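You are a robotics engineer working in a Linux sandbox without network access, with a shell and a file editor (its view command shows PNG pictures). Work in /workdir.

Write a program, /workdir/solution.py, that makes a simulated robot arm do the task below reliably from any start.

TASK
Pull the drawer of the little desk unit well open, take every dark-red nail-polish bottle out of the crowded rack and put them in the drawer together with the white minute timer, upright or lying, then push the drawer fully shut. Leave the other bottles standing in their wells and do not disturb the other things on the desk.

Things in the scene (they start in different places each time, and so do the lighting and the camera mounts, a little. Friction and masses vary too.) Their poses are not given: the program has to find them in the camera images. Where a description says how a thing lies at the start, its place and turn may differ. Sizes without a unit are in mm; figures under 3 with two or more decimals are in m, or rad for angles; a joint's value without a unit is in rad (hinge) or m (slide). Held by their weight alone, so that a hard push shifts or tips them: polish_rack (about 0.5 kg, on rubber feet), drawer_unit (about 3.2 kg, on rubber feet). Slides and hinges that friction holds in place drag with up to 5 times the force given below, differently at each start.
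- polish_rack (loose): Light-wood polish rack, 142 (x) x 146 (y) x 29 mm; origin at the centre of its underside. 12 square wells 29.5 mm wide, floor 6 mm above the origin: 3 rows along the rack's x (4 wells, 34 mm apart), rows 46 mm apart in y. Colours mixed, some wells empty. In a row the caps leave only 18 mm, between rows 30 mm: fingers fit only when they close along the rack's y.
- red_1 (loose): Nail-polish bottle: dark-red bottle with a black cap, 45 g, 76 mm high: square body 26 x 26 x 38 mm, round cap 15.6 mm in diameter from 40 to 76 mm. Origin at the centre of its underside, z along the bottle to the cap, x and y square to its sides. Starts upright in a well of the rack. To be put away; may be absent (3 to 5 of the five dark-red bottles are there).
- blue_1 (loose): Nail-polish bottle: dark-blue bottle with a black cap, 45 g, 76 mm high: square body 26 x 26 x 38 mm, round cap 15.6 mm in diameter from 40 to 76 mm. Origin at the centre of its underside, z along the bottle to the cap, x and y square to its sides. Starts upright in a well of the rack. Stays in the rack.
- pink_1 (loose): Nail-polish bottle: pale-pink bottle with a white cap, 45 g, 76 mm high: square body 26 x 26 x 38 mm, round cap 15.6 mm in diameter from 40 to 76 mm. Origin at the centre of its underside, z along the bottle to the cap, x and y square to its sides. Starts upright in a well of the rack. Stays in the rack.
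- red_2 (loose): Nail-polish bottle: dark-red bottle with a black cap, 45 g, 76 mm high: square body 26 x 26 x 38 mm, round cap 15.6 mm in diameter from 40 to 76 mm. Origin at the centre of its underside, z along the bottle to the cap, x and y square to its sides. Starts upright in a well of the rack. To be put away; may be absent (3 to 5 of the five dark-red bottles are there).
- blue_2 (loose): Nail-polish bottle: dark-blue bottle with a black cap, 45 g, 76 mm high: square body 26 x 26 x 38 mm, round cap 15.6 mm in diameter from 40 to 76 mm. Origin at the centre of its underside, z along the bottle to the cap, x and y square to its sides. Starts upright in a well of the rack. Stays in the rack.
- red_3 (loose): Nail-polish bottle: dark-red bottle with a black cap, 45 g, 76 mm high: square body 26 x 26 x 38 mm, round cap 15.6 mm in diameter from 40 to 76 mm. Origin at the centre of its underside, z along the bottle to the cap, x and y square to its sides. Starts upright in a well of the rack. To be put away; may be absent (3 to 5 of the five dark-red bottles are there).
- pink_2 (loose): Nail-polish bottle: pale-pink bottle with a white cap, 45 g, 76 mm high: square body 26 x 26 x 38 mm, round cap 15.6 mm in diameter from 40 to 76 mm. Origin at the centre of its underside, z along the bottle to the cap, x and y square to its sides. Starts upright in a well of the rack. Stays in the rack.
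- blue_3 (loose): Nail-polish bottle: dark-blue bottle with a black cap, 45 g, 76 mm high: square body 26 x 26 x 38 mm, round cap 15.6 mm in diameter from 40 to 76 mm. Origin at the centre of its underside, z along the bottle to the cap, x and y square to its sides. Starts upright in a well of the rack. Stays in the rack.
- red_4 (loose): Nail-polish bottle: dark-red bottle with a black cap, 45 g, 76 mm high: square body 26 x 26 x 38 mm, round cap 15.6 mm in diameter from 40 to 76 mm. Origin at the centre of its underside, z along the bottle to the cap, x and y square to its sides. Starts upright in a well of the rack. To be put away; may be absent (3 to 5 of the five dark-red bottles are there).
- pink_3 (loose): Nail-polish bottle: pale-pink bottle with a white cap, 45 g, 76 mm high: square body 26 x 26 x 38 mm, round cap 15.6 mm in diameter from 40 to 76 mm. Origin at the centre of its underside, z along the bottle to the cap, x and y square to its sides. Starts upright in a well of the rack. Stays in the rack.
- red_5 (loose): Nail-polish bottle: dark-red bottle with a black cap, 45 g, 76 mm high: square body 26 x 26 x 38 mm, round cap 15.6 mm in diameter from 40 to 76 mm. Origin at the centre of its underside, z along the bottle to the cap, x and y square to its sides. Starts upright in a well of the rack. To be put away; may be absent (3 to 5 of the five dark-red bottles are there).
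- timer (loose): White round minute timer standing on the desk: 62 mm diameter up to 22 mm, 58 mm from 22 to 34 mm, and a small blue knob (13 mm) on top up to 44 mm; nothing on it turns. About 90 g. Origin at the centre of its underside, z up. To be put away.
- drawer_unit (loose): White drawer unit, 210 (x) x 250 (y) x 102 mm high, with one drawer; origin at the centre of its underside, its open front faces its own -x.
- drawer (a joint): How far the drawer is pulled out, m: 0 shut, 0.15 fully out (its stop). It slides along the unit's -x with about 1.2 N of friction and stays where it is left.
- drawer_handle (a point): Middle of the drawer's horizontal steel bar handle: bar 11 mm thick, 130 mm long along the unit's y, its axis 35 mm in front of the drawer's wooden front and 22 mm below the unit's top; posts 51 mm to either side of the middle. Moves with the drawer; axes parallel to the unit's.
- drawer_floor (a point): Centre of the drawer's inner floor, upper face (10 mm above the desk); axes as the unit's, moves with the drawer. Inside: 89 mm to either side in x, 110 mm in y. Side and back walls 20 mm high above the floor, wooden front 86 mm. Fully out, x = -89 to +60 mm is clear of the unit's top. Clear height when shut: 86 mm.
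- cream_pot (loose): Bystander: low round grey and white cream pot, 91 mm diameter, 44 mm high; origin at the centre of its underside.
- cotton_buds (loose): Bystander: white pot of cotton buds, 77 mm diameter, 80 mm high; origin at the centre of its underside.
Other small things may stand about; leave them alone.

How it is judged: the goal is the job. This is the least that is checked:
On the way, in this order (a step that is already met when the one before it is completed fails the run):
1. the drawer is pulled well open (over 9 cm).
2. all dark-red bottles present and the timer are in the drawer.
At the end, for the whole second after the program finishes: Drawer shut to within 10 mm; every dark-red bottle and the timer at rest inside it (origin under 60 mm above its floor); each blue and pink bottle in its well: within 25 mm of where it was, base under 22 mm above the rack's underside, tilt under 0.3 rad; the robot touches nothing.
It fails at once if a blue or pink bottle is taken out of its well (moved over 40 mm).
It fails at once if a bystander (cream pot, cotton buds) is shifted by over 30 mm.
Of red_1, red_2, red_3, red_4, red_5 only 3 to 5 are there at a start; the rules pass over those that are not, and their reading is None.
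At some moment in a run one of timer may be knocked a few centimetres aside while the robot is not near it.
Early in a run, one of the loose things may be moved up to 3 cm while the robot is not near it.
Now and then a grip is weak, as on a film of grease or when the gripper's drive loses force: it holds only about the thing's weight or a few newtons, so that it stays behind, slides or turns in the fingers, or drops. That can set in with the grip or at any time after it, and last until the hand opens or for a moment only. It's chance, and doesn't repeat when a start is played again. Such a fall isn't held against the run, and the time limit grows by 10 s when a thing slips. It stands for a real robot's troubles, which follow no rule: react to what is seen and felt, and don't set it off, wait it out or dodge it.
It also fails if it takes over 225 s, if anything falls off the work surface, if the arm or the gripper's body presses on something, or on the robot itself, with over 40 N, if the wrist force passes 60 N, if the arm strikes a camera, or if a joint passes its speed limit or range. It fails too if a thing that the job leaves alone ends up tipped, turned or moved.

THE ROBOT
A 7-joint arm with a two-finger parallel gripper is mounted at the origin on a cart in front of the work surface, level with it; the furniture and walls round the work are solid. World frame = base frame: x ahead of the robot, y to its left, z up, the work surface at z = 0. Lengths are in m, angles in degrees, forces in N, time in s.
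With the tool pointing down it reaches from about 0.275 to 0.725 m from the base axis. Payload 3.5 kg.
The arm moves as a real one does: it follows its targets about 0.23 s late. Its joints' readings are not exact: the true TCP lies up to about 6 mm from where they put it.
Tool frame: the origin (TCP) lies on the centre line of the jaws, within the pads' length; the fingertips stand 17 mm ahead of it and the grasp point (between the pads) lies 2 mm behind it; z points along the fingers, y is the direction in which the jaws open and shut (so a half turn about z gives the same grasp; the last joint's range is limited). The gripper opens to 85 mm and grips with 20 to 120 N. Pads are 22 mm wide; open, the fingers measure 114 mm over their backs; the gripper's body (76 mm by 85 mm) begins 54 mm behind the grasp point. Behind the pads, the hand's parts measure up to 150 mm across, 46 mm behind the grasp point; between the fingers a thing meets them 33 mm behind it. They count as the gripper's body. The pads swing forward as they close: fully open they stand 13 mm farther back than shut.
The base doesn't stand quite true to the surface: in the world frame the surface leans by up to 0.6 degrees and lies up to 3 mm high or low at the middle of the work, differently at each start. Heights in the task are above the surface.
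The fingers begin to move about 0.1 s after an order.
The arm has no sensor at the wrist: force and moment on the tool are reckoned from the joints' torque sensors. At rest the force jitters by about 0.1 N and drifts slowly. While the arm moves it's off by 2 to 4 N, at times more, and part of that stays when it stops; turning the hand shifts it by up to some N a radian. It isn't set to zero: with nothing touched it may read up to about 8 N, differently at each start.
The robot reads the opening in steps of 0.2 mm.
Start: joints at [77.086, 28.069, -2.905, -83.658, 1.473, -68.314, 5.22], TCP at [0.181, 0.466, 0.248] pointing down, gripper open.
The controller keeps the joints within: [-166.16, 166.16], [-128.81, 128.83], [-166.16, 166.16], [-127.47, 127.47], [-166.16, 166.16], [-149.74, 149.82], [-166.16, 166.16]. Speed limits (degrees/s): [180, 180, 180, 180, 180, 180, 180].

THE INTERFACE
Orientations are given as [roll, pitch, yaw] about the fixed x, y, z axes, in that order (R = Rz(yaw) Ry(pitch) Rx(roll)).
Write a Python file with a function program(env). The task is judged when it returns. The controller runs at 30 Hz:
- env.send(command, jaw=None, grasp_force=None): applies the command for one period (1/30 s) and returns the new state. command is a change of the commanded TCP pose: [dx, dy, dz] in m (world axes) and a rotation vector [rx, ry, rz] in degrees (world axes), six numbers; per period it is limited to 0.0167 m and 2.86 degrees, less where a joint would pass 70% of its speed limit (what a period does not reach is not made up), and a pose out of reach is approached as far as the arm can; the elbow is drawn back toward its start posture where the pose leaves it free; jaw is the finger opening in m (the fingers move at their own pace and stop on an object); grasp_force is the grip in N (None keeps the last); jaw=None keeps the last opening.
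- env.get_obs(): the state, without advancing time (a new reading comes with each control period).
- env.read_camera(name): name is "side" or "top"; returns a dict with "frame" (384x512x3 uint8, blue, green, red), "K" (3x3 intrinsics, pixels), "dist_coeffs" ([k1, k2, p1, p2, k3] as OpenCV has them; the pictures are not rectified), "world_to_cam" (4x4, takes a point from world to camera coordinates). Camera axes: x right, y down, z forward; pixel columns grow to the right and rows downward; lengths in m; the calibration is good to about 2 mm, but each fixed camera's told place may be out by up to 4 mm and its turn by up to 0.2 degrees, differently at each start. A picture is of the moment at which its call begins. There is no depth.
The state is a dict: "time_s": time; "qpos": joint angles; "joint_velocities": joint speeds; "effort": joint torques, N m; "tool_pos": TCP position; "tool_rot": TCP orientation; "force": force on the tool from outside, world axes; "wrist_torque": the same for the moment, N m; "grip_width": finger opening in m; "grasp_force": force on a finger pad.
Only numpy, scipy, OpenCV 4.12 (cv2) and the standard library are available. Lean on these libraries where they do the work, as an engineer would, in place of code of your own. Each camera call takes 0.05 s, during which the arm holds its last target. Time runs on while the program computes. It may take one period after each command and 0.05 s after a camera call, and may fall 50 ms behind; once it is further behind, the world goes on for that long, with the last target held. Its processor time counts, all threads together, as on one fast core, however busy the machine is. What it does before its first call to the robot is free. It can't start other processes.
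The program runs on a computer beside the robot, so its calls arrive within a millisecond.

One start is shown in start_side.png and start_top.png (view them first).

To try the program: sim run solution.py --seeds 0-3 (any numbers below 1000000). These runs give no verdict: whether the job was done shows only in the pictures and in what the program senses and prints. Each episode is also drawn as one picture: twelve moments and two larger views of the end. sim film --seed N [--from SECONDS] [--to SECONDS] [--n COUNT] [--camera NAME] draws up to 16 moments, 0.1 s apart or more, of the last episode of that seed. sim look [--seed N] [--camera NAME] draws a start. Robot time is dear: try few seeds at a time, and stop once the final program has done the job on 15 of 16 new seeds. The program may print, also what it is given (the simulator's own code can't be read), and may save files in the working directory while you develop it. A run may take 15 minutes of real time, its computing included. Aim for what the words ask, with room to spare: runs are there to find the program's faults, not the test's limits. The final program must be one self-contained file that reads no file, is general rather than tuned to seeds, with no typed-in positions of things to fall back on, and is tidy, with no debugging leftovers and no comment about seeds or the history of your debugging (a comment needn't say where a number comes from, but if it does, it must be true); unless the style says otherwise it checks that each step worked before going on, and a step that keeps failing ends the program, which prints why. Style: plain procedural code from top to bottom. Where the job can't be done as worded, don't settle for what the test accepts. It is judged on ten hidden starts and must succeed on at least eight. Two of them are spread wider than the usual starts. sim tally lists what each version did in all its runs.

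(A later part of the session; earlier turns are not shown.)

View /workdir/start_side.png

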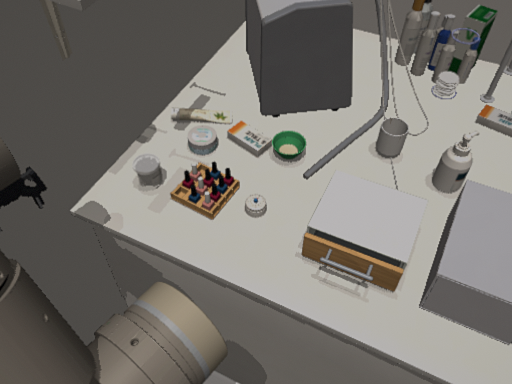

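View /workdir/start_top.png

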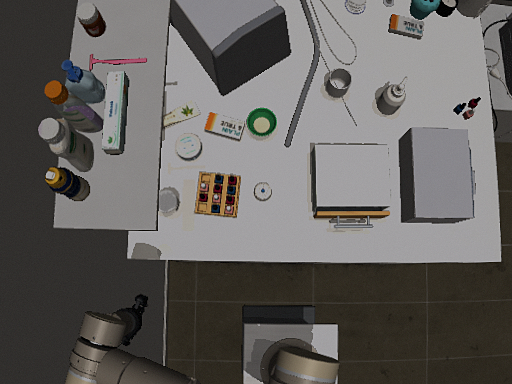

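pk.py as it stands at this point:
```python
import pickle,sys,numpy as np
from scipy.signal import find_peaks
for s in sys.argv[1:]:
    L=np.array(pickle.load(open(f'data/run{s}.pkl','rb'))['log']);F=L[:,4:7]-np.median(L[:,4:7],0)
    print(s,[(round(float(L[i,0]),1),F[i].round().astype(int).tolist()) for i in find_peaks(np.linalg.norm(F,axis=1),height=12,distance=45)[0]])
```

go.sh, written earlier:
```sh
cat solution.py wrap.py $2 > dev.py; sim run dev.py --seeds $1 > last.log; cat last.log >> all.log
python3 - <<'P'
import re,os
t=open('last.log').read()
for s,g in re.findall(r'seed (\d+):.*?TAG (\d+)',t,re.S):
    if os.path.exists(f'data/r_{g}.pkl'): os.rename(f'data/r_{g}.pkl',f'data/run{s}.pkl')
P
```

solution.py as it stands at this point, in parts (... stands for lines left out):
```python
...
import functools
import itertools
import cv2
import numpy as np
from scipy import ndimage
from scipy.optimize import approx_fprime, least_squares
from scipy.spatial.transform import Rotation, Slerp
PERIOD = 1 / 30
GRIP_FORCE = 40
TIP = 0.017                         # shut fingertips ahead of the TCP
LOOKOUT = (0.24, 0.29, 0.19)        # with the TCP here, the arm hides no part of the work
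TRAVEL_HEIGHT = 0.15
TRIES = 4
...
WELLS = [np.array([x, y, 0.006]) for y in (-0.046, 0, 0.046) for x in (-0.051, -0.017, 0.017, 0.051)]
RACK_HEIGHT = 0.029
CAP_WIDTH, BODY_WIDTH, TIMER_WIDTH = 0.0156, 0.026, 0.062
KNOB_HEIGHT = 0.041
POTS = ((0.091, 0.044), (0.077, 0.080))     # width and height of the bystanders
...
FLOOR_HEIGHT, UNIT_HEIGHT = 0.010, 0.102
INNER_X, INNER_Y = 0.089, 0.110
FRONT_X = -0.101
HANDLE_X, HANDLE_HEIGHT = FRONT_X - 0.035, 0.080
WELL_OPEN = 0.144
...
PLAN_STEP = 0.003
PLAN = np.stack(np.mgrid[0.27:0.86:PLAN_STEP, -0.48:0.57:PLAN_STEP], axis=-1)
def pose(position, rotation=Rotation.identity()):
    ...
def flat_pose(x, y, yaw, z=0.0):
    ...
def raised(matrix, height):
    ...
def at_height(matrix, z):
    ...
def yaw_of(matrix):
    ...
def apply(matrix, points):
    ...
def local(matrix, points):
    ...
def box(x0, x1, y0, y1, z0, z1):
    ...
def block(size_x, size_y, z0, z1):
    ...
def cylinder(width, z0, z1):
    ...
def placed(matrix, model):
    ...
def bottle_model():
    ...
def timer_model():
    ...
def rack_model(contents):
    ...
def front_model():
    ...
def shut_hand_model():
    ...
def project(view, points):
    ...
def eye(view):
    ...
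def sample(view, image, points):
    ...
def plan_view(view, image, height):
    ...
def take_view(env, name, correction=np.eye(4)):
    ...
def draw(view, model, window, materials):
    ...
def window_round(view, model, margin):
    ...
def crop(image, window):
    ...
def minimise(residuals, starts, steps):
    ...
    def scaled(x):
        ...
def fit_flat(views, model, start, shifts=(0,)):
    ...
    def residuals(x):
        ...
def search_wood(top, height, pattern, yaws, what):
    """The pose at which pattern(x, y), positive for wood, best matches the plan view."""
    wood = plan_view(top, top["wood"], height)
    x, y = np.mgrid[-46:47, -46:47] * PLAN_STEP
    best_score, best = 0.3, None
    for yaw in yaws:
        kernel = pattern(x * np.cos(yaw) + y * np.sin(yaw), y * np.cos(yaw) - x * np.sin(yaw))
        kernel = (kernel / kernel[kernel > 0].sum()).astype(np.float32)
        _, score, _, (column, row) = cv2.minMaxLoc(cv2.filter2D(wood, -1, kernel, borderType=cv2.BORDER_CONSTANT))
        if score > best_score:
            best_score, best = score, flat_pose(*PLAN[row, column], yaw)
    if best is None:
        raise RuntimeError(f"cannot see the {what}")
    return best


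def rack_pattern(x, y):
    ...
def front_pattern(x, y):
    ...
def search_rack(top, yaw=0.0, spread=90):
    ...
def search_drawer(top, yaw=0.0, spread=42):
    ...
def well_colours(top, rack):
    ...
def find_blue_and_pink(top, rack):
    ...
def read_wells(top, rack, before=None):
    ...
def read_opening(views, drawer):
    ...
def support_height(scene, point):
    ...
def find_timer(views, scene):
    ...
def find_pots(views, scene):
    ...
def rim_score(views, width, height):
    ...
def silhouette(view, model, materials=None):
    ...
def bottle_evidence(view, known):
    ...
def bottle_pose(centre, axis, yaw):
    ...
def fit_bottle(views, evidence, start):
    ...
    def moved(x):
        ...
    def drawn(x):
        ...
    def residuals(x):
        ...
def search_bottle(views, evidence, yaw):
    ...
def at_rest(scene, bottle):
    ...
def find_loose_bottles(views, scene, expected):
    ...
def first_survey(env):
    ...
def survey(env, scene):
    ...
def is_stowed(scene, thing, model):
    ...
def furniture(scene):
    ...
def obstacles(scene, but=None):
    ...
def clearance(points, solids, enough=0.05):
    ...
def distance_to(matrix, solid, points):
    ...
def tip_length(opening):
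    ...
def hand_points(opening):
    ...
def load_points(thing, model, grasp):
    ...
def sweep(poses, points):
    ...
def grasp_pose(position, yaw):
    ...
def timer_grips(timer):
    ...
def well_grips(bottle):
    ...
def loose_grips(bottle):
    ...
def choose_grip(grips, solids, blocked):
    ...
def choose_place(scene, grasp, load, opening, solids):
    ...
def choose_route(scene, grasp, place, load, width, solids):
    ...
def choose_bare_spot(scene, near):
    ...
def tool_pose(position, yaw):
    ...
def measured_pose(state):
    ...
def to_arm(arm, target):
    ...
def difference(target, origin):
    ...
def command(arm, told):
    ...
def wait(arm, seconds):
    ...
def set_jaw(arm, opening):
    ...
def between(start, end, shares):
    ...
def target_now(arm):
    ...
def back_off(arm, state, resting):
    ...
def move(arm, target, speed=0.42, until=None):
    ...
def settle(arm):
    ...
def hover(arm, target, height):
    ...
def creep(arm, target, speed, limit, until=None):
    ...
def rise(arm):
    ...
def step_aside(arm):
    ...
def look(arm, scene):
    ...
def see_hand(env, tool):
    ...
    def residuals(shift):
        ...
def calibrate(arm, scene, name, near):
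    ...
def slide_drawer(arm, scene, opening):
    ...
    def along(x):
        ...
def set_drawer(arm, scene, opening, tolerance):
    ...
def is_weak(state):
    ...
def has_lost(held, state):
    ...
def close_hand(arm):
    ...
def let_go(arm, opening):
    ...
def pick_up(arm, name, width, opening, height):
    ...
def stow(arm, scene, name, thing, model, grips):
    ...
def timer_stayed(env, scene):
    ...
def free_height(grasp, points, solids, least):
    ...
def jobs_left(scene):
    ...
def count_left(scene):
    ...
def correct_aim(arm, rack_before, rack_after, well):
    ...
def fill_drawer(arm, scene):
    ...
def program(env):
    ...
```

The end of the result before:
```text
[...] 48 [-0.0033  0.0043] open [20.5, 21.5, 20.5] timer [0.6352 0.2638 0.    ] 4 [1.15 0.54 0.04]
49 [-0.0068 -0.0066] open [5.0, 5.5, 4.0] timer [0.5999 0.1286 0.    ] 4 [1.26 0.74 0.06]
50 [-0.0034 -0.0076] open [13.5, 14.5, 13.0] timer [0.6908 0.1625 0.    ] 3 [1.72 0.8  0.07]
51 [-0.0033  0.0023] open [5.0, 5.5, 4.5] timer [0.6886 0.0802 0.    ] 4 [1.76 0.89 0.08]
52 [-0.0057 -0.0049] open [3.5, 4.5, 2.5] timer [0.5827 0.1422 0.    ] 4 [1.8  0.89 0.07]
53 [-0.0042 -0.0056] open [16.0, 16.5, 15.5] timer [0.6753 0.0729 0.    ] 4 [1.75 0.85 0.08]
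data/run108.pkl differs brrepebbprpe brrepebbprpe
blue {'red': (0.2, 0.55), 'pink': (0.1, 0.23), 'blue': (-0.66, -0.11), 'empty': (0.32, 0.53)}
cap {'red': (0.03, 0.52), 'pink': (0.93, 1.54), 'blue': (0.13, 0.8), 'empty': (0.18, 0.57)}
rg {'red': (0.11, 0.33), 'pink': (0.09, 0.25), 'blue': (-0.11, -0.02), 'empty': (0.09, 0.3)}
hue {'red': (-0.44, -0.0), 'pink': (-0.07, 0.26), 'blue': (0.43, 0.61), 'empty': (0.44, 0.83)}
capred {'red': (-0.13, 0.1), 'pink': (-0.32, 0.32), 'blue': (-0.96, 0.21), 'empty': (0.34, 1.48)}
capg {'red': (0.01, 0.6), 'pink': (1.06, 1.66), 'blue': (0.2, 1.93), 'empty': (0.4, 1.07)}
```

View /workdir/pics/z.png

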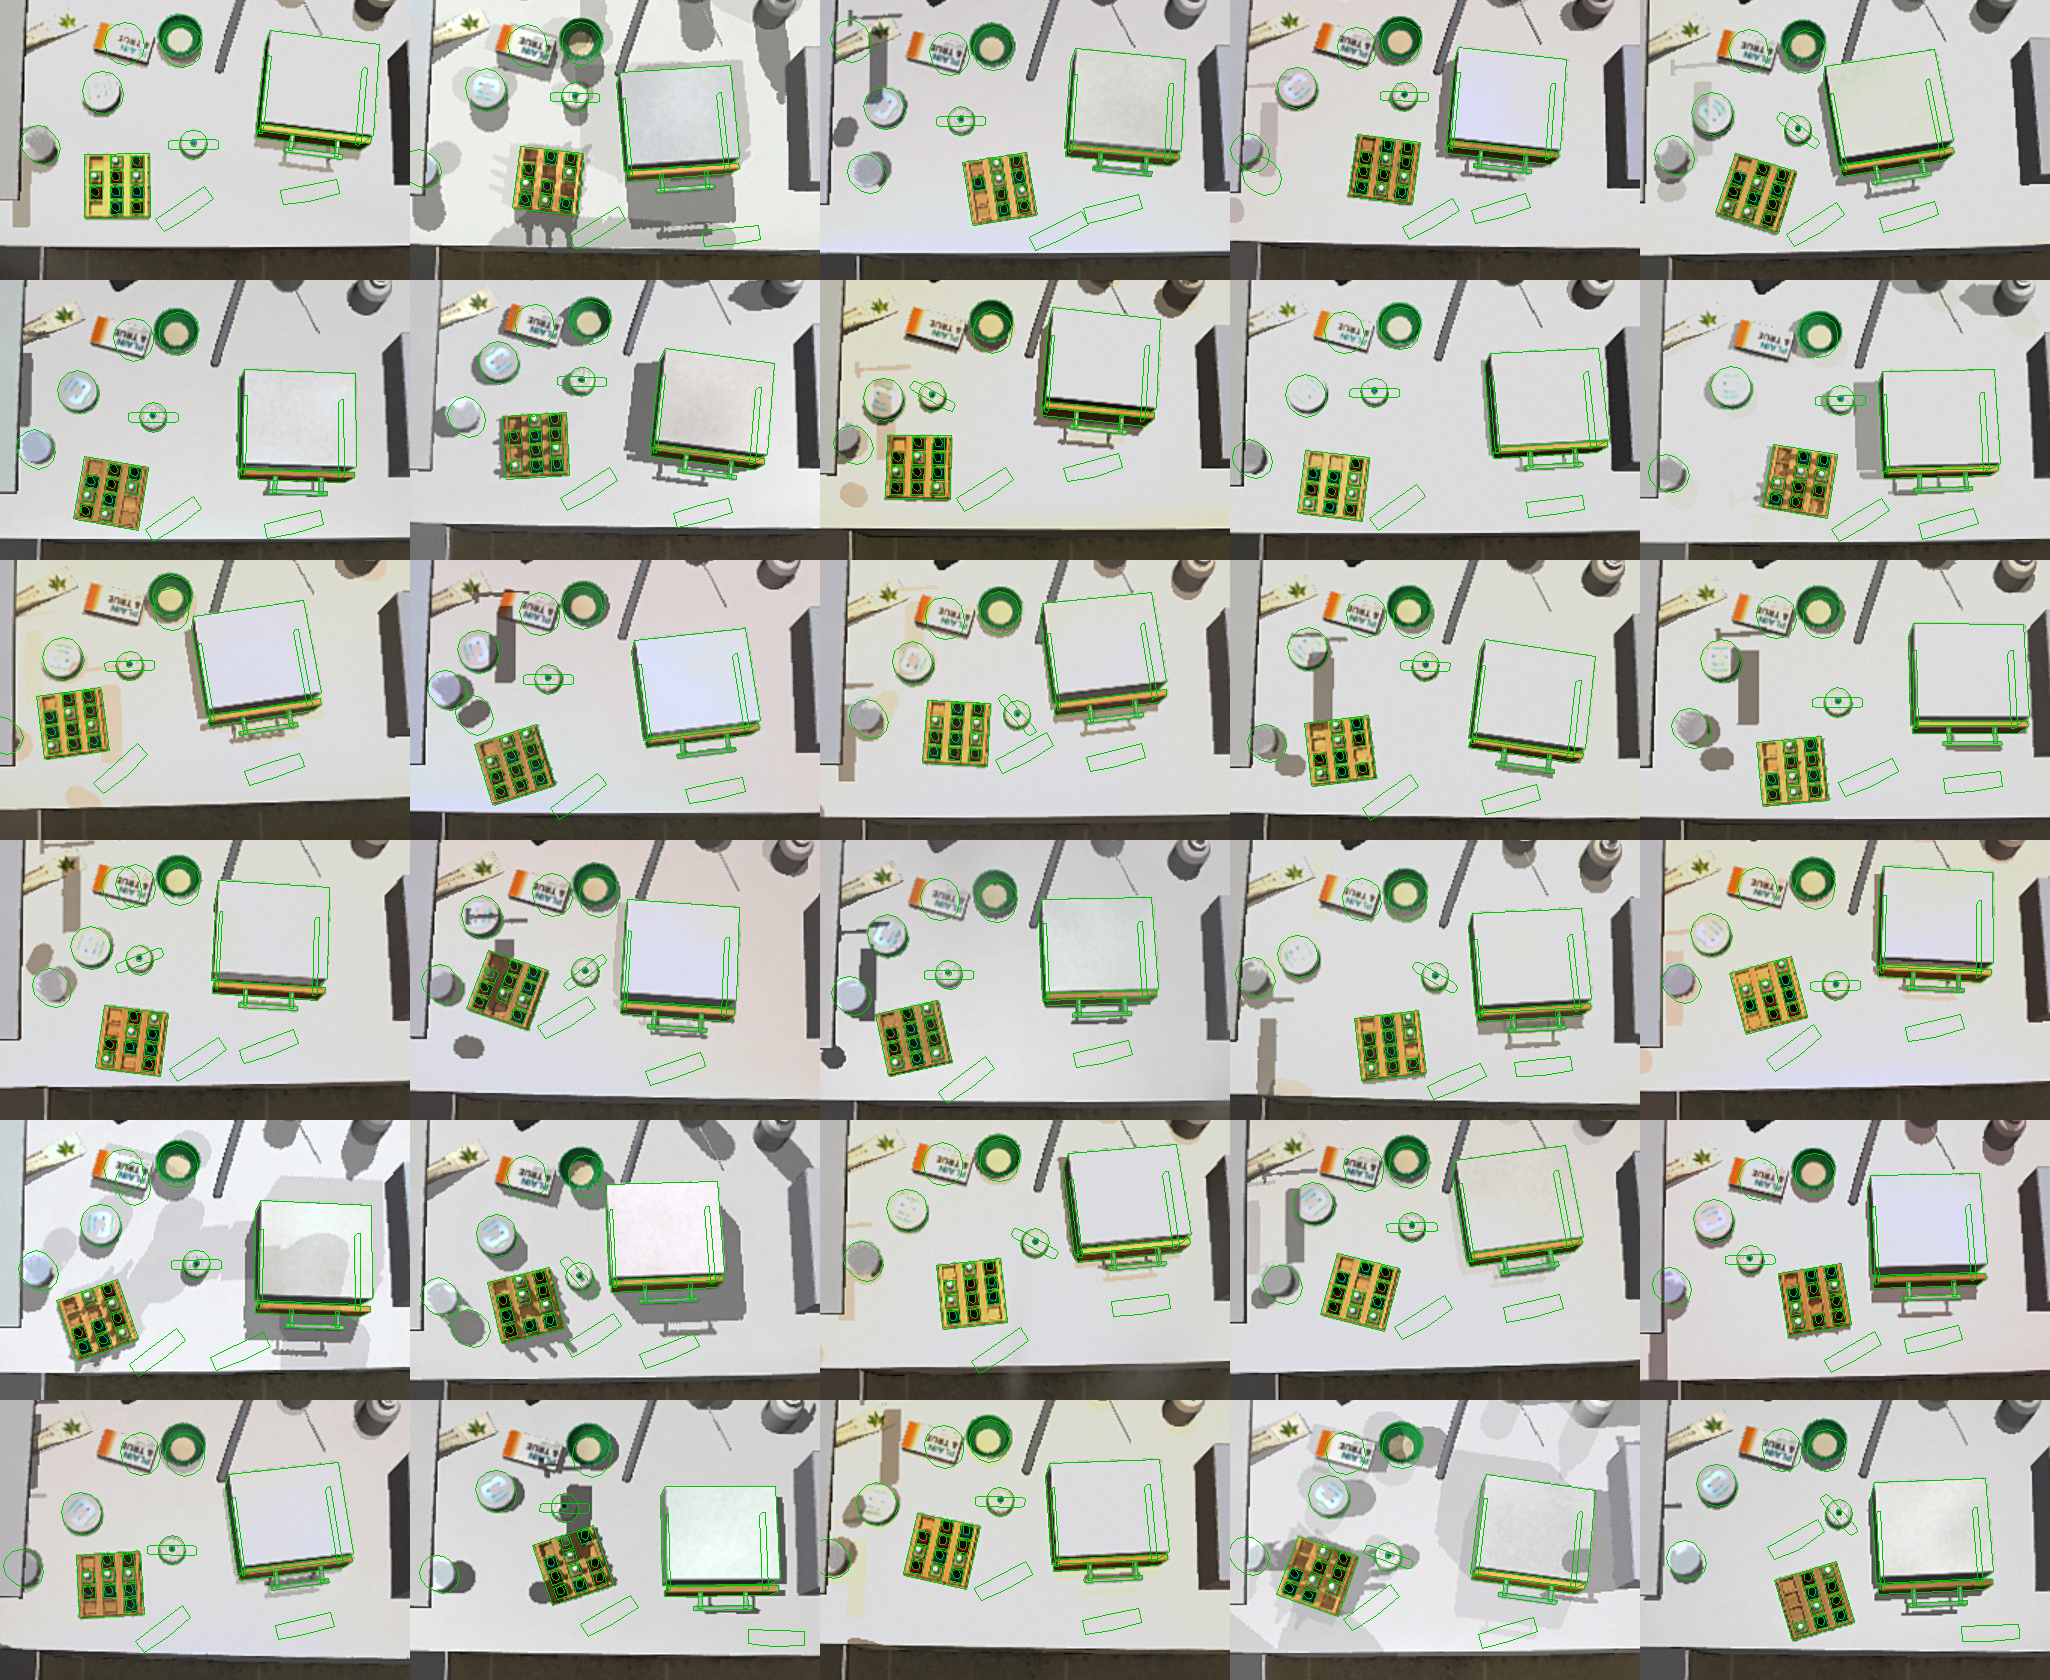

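```bash
cd /workdir; sed -i 's/best_score, best = 0.3, None/best_score, best = 0.15, None/' solution.py; sh go.sh 25,40,45,50; grep -v -e TAG -e contact last.log | sed -E 's/ unit \[[^]]*\] [-0-9.]+//' | cut -c1-230; python3 pk.py 25 40 45 50
```

```bash
cd /workdir; wc solution.py; sed -n '/^# -* planning/,$p' solution.py
```

```text
seed 25: ran (114.1 s, 4.57 s of it while the program computed)
  peaks (forces smoothed over 0.04 s; joint_speed as a share of its limit): {'wrist_N': 21.95, 'joint_speed': 0.7}
  printed:
    3.8 S rack [510.8, 183.0] -5.0 beprprebbpre open 11.0 T [101.0, 226.3, 0.0] B []
    11.1   cal [ 0.39  -0.228] [-0.1 -8.2  3.9]
    18.2   cal [0.402 0.072] [ 1.9 -6.6  2.9]
    20.8 S rack [510.9, 183.1] -5.1 beprprebbpre open 11.5 T [89.5, 247.2, 0.0] B []
    34.4 S rack [510.7, 183.1] -5.1 beprprebbpre open 143.5 T [221.1, 247.0, 0.0] B []
    48.7   stow timer -> [6.0, -42.0, 10.0]
    52.6 S rack [510.7, 183.0] -5.1 beprprebbpre open 143.5 T [7.6, -43.1, 10.0] B []
    64.5   stow bottle -> [-48.0, -48.0, 10.0]
    68.1 S rack [510.8, 183.1] -5.0 bepeprebbpre open 143.5 T [7.5, -43.1, 10.0] B [[-46.8, -48.6, 10.0]]
    79.3   stow bottle -> [24.0, 12.0, 10.0]
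    83.0 S rack [510.8, 182.6] -5.0 bepepeebbpre open 143.5 T [7.7, -43.2, 10.0] B [[-46.0, -48.6, 10.0], [25.0, 10.8, 10.0]]
    94.8   stow bottle -> [-36.0, 0.0, 10.0]
    98.4 S rack [510.8, 182.6] -5.0 bepepeebbpee open 143.5 T [7.6, -43.1, 10.0] B [[-46.0, -48.7, 10.0], [25.9, 11.2, 10.0], [-34.7, -0.5, 10.0]]
    112.8 S rack [510.7, 182.6] -5.0 bepepeebbpee open 2.5 T None B []
    Done: 3 bottles and the timer are in the shut drawer.
seed 40: ran (129.93 s, 5.3 s of it while the program computed)
  peaks (forces smoothed over 0.04 s; joint_speed as a share of its limit): {'wrist_N': 20.2, 'joint_speed': 0.69}
  printed:
    3.7 S rack [600.7, 305.1] -18.0 bpbbeprrrrpe open 19.5 T [-13.0, 209.3, 0.0] B []
    10.4   cal [ 0.426 -0.072] [-4.4 -4.5  4.4]
    17.5   cal [0.534 0.168] [-4.2 -4.3  3. ]
    20.2 S rack [600.7, 305.1] -18.0 bpbbeprrrrpe open 19.5 T [-12.9, 209.2, 0.0] B []
    33.5 S rack [600.7, 305.1] -17.9 bpbbeprrrrpe open 144.5 T [120.7, 261.8, 0.0] B []
    46.0   stow timer -> [0.0, -42.0, 10.0]
    49.6 S rack [600.8, 305.2] -17.8 bpbbeprrrrpe open 144.5 T [0.4, -42.2, 10.0] B []
    62.2   stow bottle -> [-60.0, -48.0, 10.0]
    65.8 S rack [600.7, 305.1] -17.9 bpbbeperrrpe open 144.5 T [0.4, -42.2, 10.0] B [[-59.5, -48.0, 10.0]]
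    78.4   stow bottle -> [24.0, 12.0, 10.0]
    82.1 S rack [600.7, 305.0] -18.0 bpbbepeerrpe open 144.5 T [0.4, -42.3, 10.0] B [[-59.4, -48.2, 10.0], [26.6, 13.6, 10.0]]
    94.2   stow bottle -> [-48.0, -0.0, 10.0]
    97.5 S rack [600.7, 305.0] -18.0 bpbbepeeerpe open 143.0 T [0.3, -42.0, 10.0] B [[-59.8, -48.0, 10.0], [26.6, 13.6, 10.0], [-49.0, 0.3, 10.0]]
    The grip on the bottle is weak.
    111.5   stow bottle -> [-12.0, 18.0, 10.0]
    114.8 S rack [600.4, 304.8] -17.8 bpbbepeeeepe open 143.0 T [0.3, -42.0, 10.0] B [[-59.8, -48.0, 10.0], [27.1, 13.5, 10.0], [-47.4, 0.7, 10.0], [-8.2, 17.6, 10.0]]
    128.6 S rack [600.4, 304.7] -18.1 bpbbepeeeepe open 1.5 T None B []
    Done: 4 bottles and the timer are in the shut drawer.
seed 45: ran (132.12 s, 6.05 s of it while the program computed)
  peaks (forces smoothed over 0.04 s; joint_speed as a share of its limit): {'wrist_N': 23.34, 'joint_speed': 0.69}
  printed:
    3.7 S rack [524.5, 246.8] 13.2 bprrbepprbre open 6.0 T [-64.6, 193.9, 0.0] B []
    10.6   cal [ 0.414 -0.072] [ 2.7 -9.6  3.6]
    17.2   cal [0.45  0.096] [ 3.6 -9.8  3.6]
    19.7 S rack [524.5, 246.8] 13.2 bprrbepprbre open 6.0 T [-64.6, 193.8, 0.0] B []
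    33.5 S rack [524.5, 246.8] 13.1 bprrbepprbre open 141.0 T [55.8, 161.2, 0.0] B []
    The timer has moved.
    36.4   stow timer -> None
    39.6 S rack [524.5, 246.8] 13.1 bprrbepprbre open 141.0 T [55.8, 161.4, 0.0] B []
    53.0   stow timer -> [0.0, -42.0, 10.0]
    56.9 S rack [524.5, 246.8] 13.1 bprrbepprbre open 141.0 T [1.3, -41.9, 10.0] B []
    68.7   stow bottle -> [-54.0, -48.0, 10.0]
    72.2 S rack [524.5, 246.8] 13.1 bperbepprbre open 141.0 T [1.3, -42.0, 10.0] B [[-50.0, -47.5, 10.0]]
    83.0   stow bottle -> [18.0, 18.0, 10.0]
    86.5 S rack [524.5, 246.8] 13.2 bpeebepprbre open 141.0 T [1.3, -41.9, 10.0] B [[-50.0, -47.5, 10.0], [21.1, 18.1, 10.0]]
    98.1   stow bottle -> [-36.0, 6.0, 10.0]
    101.8 S rack [524.4, 246.6] 13.4 bpeebeppebre open 141.0 T [1.3, -42.1, 10.0] B [[-50.0, -47.6, 10.0], [21.4, 17.7, 10.0], [-31.4, 6.4, 10.0]]
    113.3   stow bottle -> [-12.0, 54.0, 10.0]
    116.7 S rack [524.5, 246.5] 13.3 bpeebeppebee open 141.0 T [1.3, -42.1, 10.0] B [[-50.0, -47.5, 10.0], [21.9, 17.9, 10.0], [-31.4, 6.4, 10.0], [-7.4, 54.9, 10.0]]
    130.8 S rack [524.4, 246.4] 13.2 bpeebeppebee open 2.0 T None B []
    Done: 4 bottles and the timer are in the shut drawer.
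seed 50: ran (131.52 s, 5.46 s of it while the program computed)
  peaks (forces smoothed over 0.04 s; joint_speed as a share of its limit): {'wrist_N': 21.03, 'joint_speed': 0.7}
  printed:
    3.2 S rack [557.2, 142.0] 19.2 rrebbppprrbe open 14.0 T [121.6, 350.4, 0.0] B []
    11.8   cal [ 0.39 -0.36] [ 4.2 -5.8 -1.6]
    19.0   cal [0.438 0.06 ] [ 7.3 -3.  -0.1]
    21.7 S rack [557.2, 142.1] 19.1 rrebbppprrbe open 13.5 T [121.5, 350.4, 0.0] B []
    35.5 S rack [557.2, 142.1] 19.1 rrebbppprrbe open 146.0 T [254.0, 349.5, 0.0] B []
    50.4   stow timer -> [6.0, -42.0, 10.0]
    54.4 S rack [557.2, 142.1] 19.2 rrebbppprrbe open 146.0 T [4.1, -41.3, 10.0] B []
    65.5   stow bottle -> [-54.0, -48.0, 10.0]
    69.3 S rack [557.2, 142.0] 19.1 erebbppprrbe open 146.0 T [3.9, -41.5, 10.0] B [[-55.5, -47.7, 10.0]]
    80.1   stow bottle -> [24.0, 18.0, 10.0]
    83.9 S rack [557.2, 142.1] 19.2 eeebbppprrbe open 146.0 T [4.0, -41.4, 10.0] B [[-55.2, -47.4, 10.0], [23.6, 18.5, 10.0]]
    95.7   stow bottle -> [-36.0, 6.0, 10.0]
    99.5 S rack [557.5, 141.9] 19.3 eeebbppperbe open 146.0 T [4.0, -41.3, 10.0] B [[-56.3, -47.3, 10.0], [22.7, 18.5, 10.0], [-36.6, 6.1, 10.0]]
    111.1   stow bottle -> [-12.0, 54.0, 10.0]
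    114.8 S rack [557.2, 141.9] 19.1 eeebbpppeebe open 146.0 T [3.9, -41.4, 10.0] B [[-56.3, -47.3, 10.0], [23.0, 18.4, 10.0], [-36.5, 6.0, 10.0], [-11.7, 54.1, 10.0]]
    130.2 S rack [557.2, 141.9] 19.1 eeebbpppeebe open 1.5 T None B []
    Done: 4 bottles and the timer are in the shut drawer.
seed 25 drawn, picture: /workdir/pics/film_87_25.png
seed 40 drawn, picture: /workdir/pics/film_87_40.png
seed 45 drawn, picture: /workdir/pics/film_87_45.png
seed 50 drawn, picture: /workdir/pics/film_87_50.png
4 run
25 [(8.8, [-2, 6, 23]), (15.8, [-4, 3, 21]), (40.5, [-3, 1, 16]), (48.2, [-1, 3, 12]), (78.8, [-4, 4, 23]), (109.1, [-14, -4, 11])]
40 [(8.2, [-2, 4, 21]), (15.2, [-5, 2, 18]), (39.3, [-1, 2, 16]), (93.8, [-1, 4, 22]), (111.0, [-2, 3, 14]), (124.8, [-17, 3, 9])]
45 [(8.2, [-2, 5, 23]), (14.8, [-5, 2, 18]), (45.8, [-4, 0, 15]), (127.0, [-16, 4, 15])]
50 [(9.5, [0, 5, 23]), (16.6, [-4, 2, 20]), (41.6, [-2, 3, 20]), (126.1, [-15, -1, 7])]
```

```text
 1084  6276 50313 solution.py
# ---------------------------------------------------------------- planning

def furniture(scene):
    """Rack, drawer and unit as a list of (pose, solid)."""
    edge = scene["opening"] - INNER_X
    solids = [solid for solid, _ in front_model()] + [
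        box(edge, edge + 0.21, -0.125, 0.125, 0, UNIT_HEIGHT),
        box(-INNER_X, INNER_X, INNER_Y, INNER_Y + 0.006, 0, 0.03),
        box(-INNER_X, INNER_X, -INNER_Y - 0.006, -INNER_Y, 0, 0.03)]
    return ([(scene["drawer"], solid) for solid in solids]
            + [(scene["rack"], solid) for solid, material in rack_model(scene["wells"]) if material != "well"])


def obstacles(scene, but=None):
    """All that the hand must keep clear of, but for the thing with the given pose."""
    wells = ["empty" if but is not None and np.allclose(apply(scene["rack"], well), but[:3, 3]) else colour
             for well, colour in zip(WELLS, scene["wells"])]
    things = [(bottle, bottle_model()) for bottle in scene["loose"] + scene["doubtful"]]
    things.append((scene["timer"], timer_model()))
    return (furniture({**scene, "wells": wells}) + scene["pots"]
            + [(thing, solid) for thing, model in things if thing is not None and thing is not but
               for solid, _ in model])


def clearance(points, solids, enough=0.05):
    """The least distance, negative inside, from each set of points (..., n, 3) to the solids."""
    least = np.full(points.shape[:-2], enough)
    middles = points.mean(axis=-2)
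    reach = np.linalg.norm(points - middles[..., None, :], axis=-1).max() + enough
    for matrix, solid in solids:
        near = distance_to(matrix, solid, middles) < reach
        least[near] = np.minimum(least[near], distance_to(matrix, solid, points[near]).min(axis=-1))
    return least


def distance_to(matrix, solid, points):
    half = np.ptp(solid, axis=0) / 2
    x, y, z = np.moveaxis(abs(local(matrix, points) - solid.mean(axis=0)), -1, 0)
    if len(solid) > 8:      # a cylinder
        x, y = np.hypot(x, y), 0
    x, y, z = x - half[0], y - half[1], z - half[2]
    outside = np.sqrt(np.maximum(x, 0) ** 2 + np.maximum(y, 0) ** 2 + np.maximum(z, 0) ** 2)
    return outside + np.minimum(np.maximum(np.maximum(x, y), z), 0)


def tip_length(opening):
    """How far the fingertips stand ahead of the TCP: they swing back as they open."""
    return TIP - np.interp(opening, [0, 0.03, 0.045, 0.062, 0.085], [0, 0.0015, 0.0035, 0.007, 0.013])


def hand_points(opening):
    """Points on the outside of the fingers and of the gripper's body, in the tool frame."""
    tip, inner = tip_length(opening), opening / 2
    knuckle = 0.064 + 0.13 * opening
    profile = [(0.011, inner, tip), (0.011, inner + 0.007, tip), (0.008, inner + 0.0145, tip),
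               (0.009, inner + 0.0145, tip - 0.02), (0.018, inner, tip - 0.042),
               *np.linspace((0.014, inner + 0.029, tip - 0.04), (0.016, knuckle, -0.052), 3)]
    fingers = [(x * i, y * j, z) for x, y, z in profile for i in (-1, 0, 1) for j in (-1, 1)]
    return np.vstack([fingers, cylinder(0.08, -0.056, -0.09) * (1, 1.08, 1)])


def load_points(thing, model, grasp):
    """Points on the outside of a held thing, in the tool frame."""
    corners = [local(grasp, solid) for solid, _ in placed(thing, model)]
    return np.vstack(corners + [(ends + np.roll(ends, step, axis=0)) / 2
                                for ends, step in ((corners[0], 1), (corners[0], len(corners[0]) // 2))])


def sweep(poses, points):
    return np.array([apply(matrix, points) for matrix in poses])


def grasp_pose(position, yaw):
    """The tool from above, at the half turn that suits the last joint, leaning out if it could not reach otherwise."""
    tool = tool_pose(position, (yaw + np.radians(75)) % np.pi - np.radians(75))
    radius = np.hypot(*position[:2])
    lean = np.clip((radius - 0.69) / 0.344, 0, 0.5)
    tool[:3, :3] = Rotation.from_rotvec(lean / radius * np.cross(position, [0, 0, 1])).as_matrix() @ tool[:3, :3]
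    return tool


def timer_grips(timer):
    """Ways to take hold: (TCP position, yaw, width of the thing, opening on the way in, merit)."""
    return [(timer[:3, 3] + (0, 0, 0.022), yaw, TIMER_WIDTH, 0.085, -0.002 * abs(yaw))
            for yaw in np.radians(range(-90, 90, 10))]


def well_grips(bottle):
    return [(apply(bottle, [0, 0, 0.064]), yaw_of(bottle), CAP_WIDTH, 0.032, 0)]


def loose_grips(bottle):
    axis = bottle[:3, 2]
    heading = np.arctan2(axis[1], axis[0])
    if axis[2] > 0.95:
        return [(apply(bottle, [0, 0, 0.064]), yaw, CAP_WIDTH, 0.034, -0.002 * abs(yaw))
                for yaw in np.radians(range(-90, 90, 15))]
    holds = [(along, heading, BODY_WIDTH, opening, 0.1 * opening - 0.15 * abs(along - 0.022))
             for along in np.arange(0.001, 0.042, 0.003) for opening in (0.036, 0.046)]
    holds += [(along, heading, CAP_WIDTH, 0.028, -0.001) for along in np.arange(0.051, 0.072, 0.003)]
    if abs(axis[2]) < 0.3:
        holds.append((0.038, heading + np.pi / 2, 0.076, 0.085, -0.002))
    return [(apply(bottle, [0, 0, along]) + (0, 0, tip_length(width) - depth), yaw + skew, width, opening,
             merit + 0.5 * depth - 0.01 * abs(skew))
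            for along, yaw, width, opening, merit in holds for depth in (0.009, 0.003) for skew in (-0.2, 0, 0.2)]


def choose_grip(grips, solids, blocked):
    """The grip with the most room, avoiding those that were blocked before: (pose, width, opening)."""
    positions, yaws, widths, openings, merits = zip(*grips)
    grasps = [grasp_pose(position, yaw) for position, yaw in zip(positions, yaws)]
    ways_in = [np.vstack([*sweep([raised(grasp, z) for z in (0, 0.01, 0.025)], hand_points(opening)),
                          apply(grasp, hand_points(width))])
               for grasp, width, opening in zip(grasps, widths, openings)]
    room = clearance(np.array(ways_in), solids, 0.015 if widths[0] == TIMER_WIDTH else 0.006)
    repeats = [sum(np.allclose(grasp[:3], other[:3], atol=[0.4, 0.4, 0.4, 0.007]) for other in blocked)
               for grasp in grasps]
    best = np.argmax(merits + 3 * room - 0.025 * np.array(repeats))
    return grasps[best], widths[best], openings[best]


def choose_place(scene, grasp, load, opening, solids):
    """The tool pose that sets the load on a free part of the drawer's floor, filled from the right."""
    drawer = scene["drawer"]
    height = FLOOR_HEIGHT + grasp[2, 3] - apply(grasp, load)[:, 2].min()
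    points = np.vstack([load, hand_points(opening)])
    spots = np.mgrid[-0.066:0.043:0.006, -0.048:0.091:0.006, height:1].reshape(3, -1).T
    choices = []
    for turn in np.radians([0, 30, -30, 60, -60, 90, -90]):
        if abs(yaw_of(drawer) + turn - yaw_of(grasp)) > np.radians(150):
            continue
        tool = flat_pose(0, 0, yaw_of(drawer) + turn - yaw_of(grasp)) @ pose(-grasp[:3, 3]) @ grasp
        room = clearance(apply(drawer, spots)[:, None] + apply(tool, points), solids, 0.011)
        across = spots[:, 1:2] + apply(tool, load) @ drawer[:3, 1]
        room = np.minimum(room, INNER_Y - 0.004 - abs(across).max(axis=1))
        merit = room - 0.01 * spots[:, 1] + 0.003 * spots[:, 0]
        best = np.argmax(merit)
        choices.append((room[best], pose(apply(drawer, spots[best])) @ tool))
        if room[best] > 0.005:
            break
    return max(choices, key=lambda choice: choice[0])[1]


def choose_route(scene, grasp, place, load, width, solids):
    """Level waypoints from above the grasp to above the place, as low as is clear even if the load sags."""
    points = np.vstack([load, load + (0, 0, 0.012), hand_points(width)])
    hang = place[2, 3] - FLOOR_HEIGHT
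    gates = [[]] + [[pose(apply(scene["drawer"], [-0.018, y, 0]) - place[:3, 3]) @ place] for y in (0.17, 0.2, 0.23)]
    for underside in (0.055, 0.07, 0.107, 0.127):
        height = max(underside + hang, grasp[2, 3] + 0.02)
        for gate in gates:
            route = [at_height(waypoint, height) for waypoint in [grasp, *gate, place]]
            path = [p for a, b in zip(route, route[1:]) for p in between(a, b, np.linspace(0, 1, 30))]
            if clearance(sweep(path, points), solids, 0.015).min() > 0.012:
                return route
    return [at_height(grasp, height), at_height(place, height)]


def choose_bare_spot(scene, near):
    """A tool pose that sets the shut fingertips on bare desk near a point, broadside to the side camera."""
    top, side = scene["views"]
    darkest = cv2.erode(plan_view(top, top["image"][..., 0], 0), np.ones((19, 19)))[::4, ::4].ravel()
    spots = PLAN[::4, ::4].reshape(-1, 2)
    merit = 0.5 * np.minimum(darkest, 0.75) - np.linalg.norm(spots - near[:2], axis=1)
    best = np.argsort(-merit)[:400]
    tools = [tool_pose([*spot, TIP], np.arctan2(*(spot - eye(side)[:2])[::-1])) for spot in spots[best]]
    room = clearance(sweep(tools, hand_points(0)), obstacles(scene), 0.04)
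    return tools[np.argmax(merit[best] + 8 * room)]


# ---------------------------------------------------------------- moving

def tool_pose(position, yaw):
    """The tool pointing down, its jaws along the y axis of a frame with that yaw."""
    return pose(position, Rotation.from_euler("xyz", [np.pi, 0, yaw]))


def measured_pose(state):
    return pose(state["tool_pos"], Rotation.from_euler("xyz", state["tool_rot"], degrees=True))


def to_arm(arm, target):
    """A pose in desk coordinates as the arm has to be told it."""
    told = target.copy()
    if arm["offsets"]:
        spots, offsets = zip(*arm["offsets"].values())
        nearness = 1 / (np.sum((np.array(spots) - target[:2, 3]) ** 2, axis=1) + 0.003)
        told[:3, 3] += np.average(offsets, axis=0, weights=nearness)
    return told


def difference(target, origin):
    turn = Rotation.from_matrix(target[:3, :3] @ origin[:3, :3].T)
    return np.r_[target[:3, 3] - origin[:3, 3], turn.as_rotvec(degrees=True)]


def command(arm, told):
    state = arm["env"].send(difference(told, arm["told"]))
    arm["told"] = told
    return state


def wait(arm, seconds):
    for _ in range(round(seconds / PERIOD)):
        state = arm["env"].send(np.zeros(6))
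    return state


def set_jaw(arm, opening):
    arm["env"].send(np.zeros(6), jaw=min(opening, 0.085), grasp_force=GRIP_FORCE)


def between(start, end, shares):
    turns = Slerp([0, 1], Rotation.from_matrix([start[:3, :3], end[:3, :3]]))(shares)
    return [pose(start[:3, 3] + share * (end[:3, 3] - start[:3, 3]), turn) for share, turn in zip(shares, turns)]


def target_now(arm):
    """The pose last commanded, in desk coordinates."""
    return pose(arm["told"][:3, 3] - to_arm(arm, arm["told"])[:3, 3]) @ arm["told"]


def back_off(arm, state, resting):
    """If the force has risen well above its resting value, give way to it and return True."""
    push = state["force"] - arm["idle force"]
    if np.linalg.norm(push) < np.linalg.norm(resting - arm["idle force"]) + 16:
        return False
    print("The hand bumped into something.")
    relieved = pose(0.004 * push / np.linalg.norm(push)) @ measured_pose(state)
    for told in between(arm["told"], relieved, np.linspace(0.25, 1, 4)):
        command(arm, told)
    wait(arm, 0.4)
    return True


def move(arm, target, speed=0.42, until=None):
    """A smooth straight move with the given top speed. False if a bump or until(state) ends it early."""
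    end = to_arm(arm, target)
    distance, angle = np.linalg.norm(difference(end, arm["told"]).reshape(2, 3), axis=1)
    steps = int(max(np.pi / 2 * distance / speed, angle / 45, np.sqrt(4 * distance), 0.15) / PERIOD) + 1
    resting = arm["env"].get_obs()["force"]
    for told in between(arm["told"], end, np.sin(np.linspace(0, np.pi / 2, steps + 1)[1:]) ** 2):
        state = command(arm, told)
        if back_off(arm, state, resting) or (until is not None and until(state)):
            return False
    return True


def settle(arm):
    """In free air: let the arm catch up, and make up for what it falls short. False if it does not get there."""
    resting = arm["env"].get_obs()["force"]
    for _ in range(10):
        for _ in range(13):
            state = wait(arm, PERIOD)
            if back_off(arm, state, resting):
                return False
        error = difference(arm["told"], measured_pose(state))
        arm["env"].send(error)
        if np.linalg.norm(error[:3]) < 0.003 and np.linalg.norm(error[3:]) < 1:
            return True
    return False


def hover(arm, target, height):
    """Cross over to the target at travel height, and come to rest the given height above it."""
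    return (move(arm, at_height(target, max(TRAVEL_HEIGHT, target[2, 3] + height)))
            and move(arm, raised(target, height), 0.2) and settle(arm))


def creep(arm, target, speed, limit, until=None):
    """Move slowly, or until(state). If something resists, stop and return the TCP position; otherwise None."""
    start, end = arm["told"], to_arm(arm, target)
    way = end[:3, 3] - start[:3, 3]
    distance = np.linalg.norm(way)
    if distance < 0.0002:
        return None
    resting = arm["env"].get_obs()["force"]
    shares = np.arange(PERIOD, distance / speed + 0.3, PERIOD) * speed / distance
    for told in between(start, end, np.minimum(shares, 1)):
        state = command(arm, told)
        if (resting - state["force"]) @ way / distance > limit:
            eased = told.copy()
            eased[:3, 3] -= way * ((told[:3, 3] - state["tool_pos"]) @ way / distance + 0.001) / distance
            command(arm, eased)
            return state["tool_pos"]
        if until is not None and until(state):
            break
    return None


# ---------------------------------------------------------------- the job

def rise(arm):
    """Straight up, at least to the travel height."""
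    here = target_now(arm)
    move(arm, at_height(here, max(here[2, 3] + 0.03, TRAVEL_HEIGHT)), 0.25)


def step_aside(arm):
    for _ in range(TRIES):
        rise(arm)
        if move(arm, tool_pose(LOOKOUT, np.radians(20))) and settle(arm):
            return
    raise RuntimeError("the arm cannot get out of the cameras' way")


def look(arm, scene):
    step_aside(arm)
    survey(arm["env"], scene)


def see_hand(env, tool):
    """How far, in x and y, the side camera sees the shut hand from the given pose."""
    side = take_view(env, "side")
    window = window_round(side, placed(tool, [(block(0.022, 0.05, -0.01, TIP), "")]), 5)
    grey = side["grey"] - np.percentile(sample(side, side["grey"], [apply(tool, block(0.02, 0.05, -0.04, -0.055))]), 40)
    background = crop(np.clip(grey / np.maximum(cv2.dilate(grey, np.ones((5, 5))), 0.18), 0, 1), window).ravel()

    def residuals(shift):
        shares = draw(side, placed(pose([*shift, 0]) @ tool, shut_hand_model()), window, ["pad", "black", "base"])
        pad, error = shares[:, 1] + shares[:, 2], background - shares[:, 0]
        return error - pad * np.clip(pad @ error / (pad @ pad + 1e-6), 0, 1)

    return minimise(residuals, itertools.product(np.linspace(-0.015, 0.015, 7), repeat=2), [0.001, 0.001])


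def calibrate(arm, scene, name, near):
    """Measure the offset from desk to arm coordinates near a point: z by touch, x and y by sight."""
    env = arm["env"]
    set_jaw(arm, 0)
    for attempt in range(TRIES):
        spot = choose_bare_spot(scene, near + (0.015 * attempt, 0, 0))
        touch = creep(arm, raised(spot, -0.015), 0.008, 6) if hover(arm, spot, 0.014) else None
        if touch is not None:
            shifts = []
            for height in (0.02, 0.04):
                move(arm, raised(spot, height))
                shifts.append(see_hand(env, raised(measured_pose(wait(arm, 0.5)), TIP - touch[2])))
            if np.linalg.norm(shifts[0] - shifts[1]) < 0.003:
                arm["offsets"][name] = spot[:2, 3], np.r_[-np.mean(shifts, axis=0), touch[2] - TIP]
                rise(arm)
                return
        look(arm, scene)
    raise RuntimeError(f"cannot match the fingertips to the desk near the {name}")


def slide_drawer(arm, scene, opening):
    """Straddle the handle loosely, so as not to wrench the unit, and slide the drawer to that opening."""
    drawer, gap = scene["drawer"], 0.026
    travel = scene["opening"] - opening
    sign = np.sign(travel)
    end = travel + sign * (gap - 0.011) / 2

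    def along(x):
        return tool_pose(apply(drawer, [HANDLE_X + x, 0, HANDLE_HEIGHT + 0.004]), yaw_of(drawer) + np.pi / 2)

    set_jaw(arm, gap)
    if not hover(arm, along(0), 0.034) or creep(arm, along(0), 0.025, 9) is not None:
        print("The fingers met something beside the handle.")
        return
    free = arm["env"].get_obs()["force"]
    stop = creep(arm, along(end - sign * 0.008), 0.04, 19)
    if stop is None:
        drag = abs((arm["env"].get_obs()["force"] - free) @ drawer[:3, 0])
        stop = creep(arm, along(end + (0.004 if opening == 0 else 0)), 0.007, max(6, 15 - drag))
    if stop is not None:
        end = local(to_arm(arm, drawer), stop)[0] - HANDLE_X
    move(arm, along(end - sign * (gap - 0.011) / 2))
    wait(arm, 0.25)


def set_drawer(arm, scene, opening, tolerance):
    for _ in range(TRIES):
        slide_drawer(arm, scene, opening)
        look(arm, scene)
        if abs(scene["opening"] - opening) < tolerance:
            return
    raise RuntimeError(f"the drawer stays {scene['opening'] * 1000:.0f} mm open instead of {opening * 1000:.0f} mm")


def is_weak(state):
    return state["grasp_force"] < 0.7 * GRIP_FORCE


def has_lost(held, state):
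    """Whether the fingers have closed so far from the width they held that the thing must be gone."""
    return state["grip_width"] < held - 0.007


def close_hand(arm):
    """Grip, giving way to the thing so that what it stands in is not dragged along."""
    resting = arm["env"].get_obs()["force"]
    set_jaw(arm, 0)
    for _ in range(18):
        push = arm["env"].get_obs()["force"] - resting
        state = command(arm, pose(np.clip(push - np.clip(push, -2, 2), -8, 8) * 0.00003) @ arm["told"])
    return state


def let_go(arm, opening):
    set_jaw(arm, opening)
    wait(arm, 0.5)


def pick_up(arm, name, width, opening, height):
    """Grip and lift to the given height. On a weak grip, set the thing back and grip afresh."""
    env = arm["env"]
    for _ in range(TRIES):
        held = close_hand(arm)["grip_width"]
        if not 0.6 * width < held < width + 0.012:
            print(f"Missed the {name}.")
            break
        grasp = target_now(arm)
        if creep(arm, raised(grasp, 0.026), 0.05, 22, until=is_weak) is not None:
            print(f"The {name} is stuck.")
            break
        lifted = not is_weak(env.get_obs()) and move(arm, at_height(grasp, height), 0.2, until=is_weak)
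        if lifted and not has_lost(held, env.get_obs()):
            return True
        creep(arm, grasp, 0.03, 7, until=functools.partial(has_lost, held))
        if has_lost(held, env.get_obs()):
            print(f"The {name} slipped out of the fingers.")
            break
        print(f"The grip on the {name} is weak.")
        let_go(arm, opening)
        if np.linalg.norm(difference(grasp, target_now(arm))[:3]) > 0.004:
            return False
    let_go(arm, opening)
    return False


def stow(arm, scene, name, thing, model, grips):
    """Take one thing to the drawer. Returns the pose in which it was set down, or None."""
    env = arm["env"]
    solids = obstacles(scene, but=thing)
    grasp, width, opening = choose_grip(grips, solids, arm["blocked"])
    load = load_points(thing, model, grasp)
    place = choose_place(scene, grasp, load, width + 0.014, solids)
    route = choose_route(scene, grasp, place, load, width, solids)

    set_jaw(arm, opening)
    arrived = hover(arm, grasp, free_height(grasp, hand_points(opening), solids, 0.075 if name == "timer" else 0.036))
    if arrived and name == "timer" and not timer_stayed(env, scene):
        return None
    if (not arrived or creep(arm, raised(grasp, 0.036), 0.05, 9) is not None
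            or creep(arm, grasp, 0.025, 8) is not None):
        print(f"The way down to the {name} is blocked.")
        arm["blocked"].append(grasp)
        return None
    if not pick_up(arm, name, width, opening, route[0][2, 3]):
        return None

    held = env.get_obs()["grip_width"]
    lost = functools.partial(has_lost, held)
    if all(move(arm, waypoint, 0.25, until=lost) for waypoint in route[1:]) and not lost(wait(arm, 0.2)):
        if creep(arm, raised(place, 0.022), 0.06, 9, until=lost) is None:
            creep(arm, place, 0.02, 5, until=lost)
    if lost(env.get_obs()):
        print(f"The {name} fell on the way.")
        set_jaw(arm, held + 0.014)
        return None
    let_go(arm, held + 0.014)
    return place @ np.linalg.inv(grasp) @ thing


def timer_stayed(env, scene):
    """Whether the side camera still shows the knob where it did at the survey."""
    knob = [[apply(scene["timer"], [0, 0, KNOB_HEIGHT])]]
    before, now = (sample(view, cv2.GaussianBlur(view["blue"] / (view["grey"].clip(0) + 0.2), (0, 0), 2), knob)[0, 0]
                   for view in (scene["views"][1], take_view(env, "side")))
    if now < 0.2 * before and not scene.pop("timer doubted", False):
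        print("The timer has moved.")
        scene["timer doubted"] = True
        return False
    return True


def free_height(grasp, points, solids, least):
    """How far above the grasp the hand must begin to feel its way."""
    heights = np.arange(least, 0.1, 0.006)
    tight = clearance(sweep([raised(grasp, height) for height in heights], points), solids, 0.01) < 0.005
    return heights[tight].max() + 0.006 if tight.any() else heights[0]


def jobs_left(scene):
    """The things in sight that are still to be put away, as (name, pose, model, grips)."""
    jobs = []
    if scene["timer"] is not None and not is_stowed(scene, scene["timer"], timer_model()):
        jobs.append(("timer", scene["timer"], timer_model(), timer_grips(scene["timer"])))
    jobs += [("fallen bottle", bottle, bottle_model(), loose_grips(bottle))
             for bottle in scene["loose"] if not is_stowed(scene, bottle, bottle_model())]
    in_rack = [scene["rack"] @ pose(well) for well, colour in zip(WELLS, scene["wells"]) if colour == "red"]
    return jobs + [("bottle", bottle, bottle_model(), well_grips(bottle)) for bottle in in_rack]


def count_left(scene):
    """How many things are not seen in the drawer."""
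    stowed = sum(is_stowed(scene, bottle, bottle_model()) for bottle in scene["loose"])
    stowed += scene["timer"] is not None and is_stowed(scene, scene["timer"], timer_model())
    return scene["reds"] + 1 - stowed


def correct_aim(arm, rack_before, rack_after, well):
    """If a grip has nudged the rack along the jaws, the hand was off to that side: aim the other way from now on."""
    jaws = rack_before[:3, 1]
    nudge = (apply(rack_after, local(rack_before, well)) - well) @ jaws
    if 0.0006 < abs(nudge) < 0.006:
        offset = (to_arm(arm, rack_after) - rack_after)[:3, 3]
        arm["offsets"]["wells"] = rack_after[:2, 3], offset - 1.3 * nudge * jaws


def fill_drawer(arm, scene):
    """Put away all that is in sight. Returns how many things could be seen neither in the drawer nor outside it."""
    fewest, failures = count_left(scene), 0
    while count_left(scene):
        if scene["opening"] < WELL_OPEN - 0.015:
            set_drawer(arm, scene, WELL_OPEN, 0.01)
        jobs, rack = jobs_left(scene), scene["rack"]
        if not jobs:
            if failures > 2:
                break
            look(arm, scene)
        elif failures > TRIES + 1:
            raise RuntimeError(f"cannot put the {jobs[0][0]} away")
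        else:
            # After two failures turn to another thing: taking it away may make room.
            name, thing, model, grips = jobs[failures // 2 % len(jobs)]
            set_down = stow(arm, scene, name, thing, model, grips)
            if set_down is not None and name != "timer":
                scene["loose"].append(set_down)
            look(arm, scene)
            if name == "bottle" and set_down is not None:
                correct_aim(arm, rack, scene["rack"], thing[:3, 3])
        failures = 0 if count_left(scene) < fewest else failures + 1
        fewest = min(fewest, count_left(scene))
    return count_left(scene)


def program(env):
    state = env.get_obs()
    arm = {"env": env, "told": measured_pose(state), "idle force": state["force"], "offsets": {}, "blocked": []}
    try:
        step_aside(arm)
        scene = first_survey(env)
        calibrate(arm, scene, "drawer", apply(scene["drawer"], [HANDLE_X - 0.06, 0, 0]))
        calibrate(arm, scene, "rack", scene["rack"][:3, 3] + (-0.02, -0.04, 0))
        look(arm, scene)
        set_drawer(arm, scene, WELL_OPEN, 0.01)
        unseen = fill_drawer(arm, scene)
        set_drawer(arm, scene, 0, 0.004)
    except RuntimeError as reason:
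        print(f"Stopped: {reason}.")
        return
    if unseen:
        print(f"Not confirmed: the drawer is shut, but {unseen} of the things could not be seen anywhere.")
    else:
        print(f"Done: {scene['reds']} bottles and the timer are in the shut drawer.")
```

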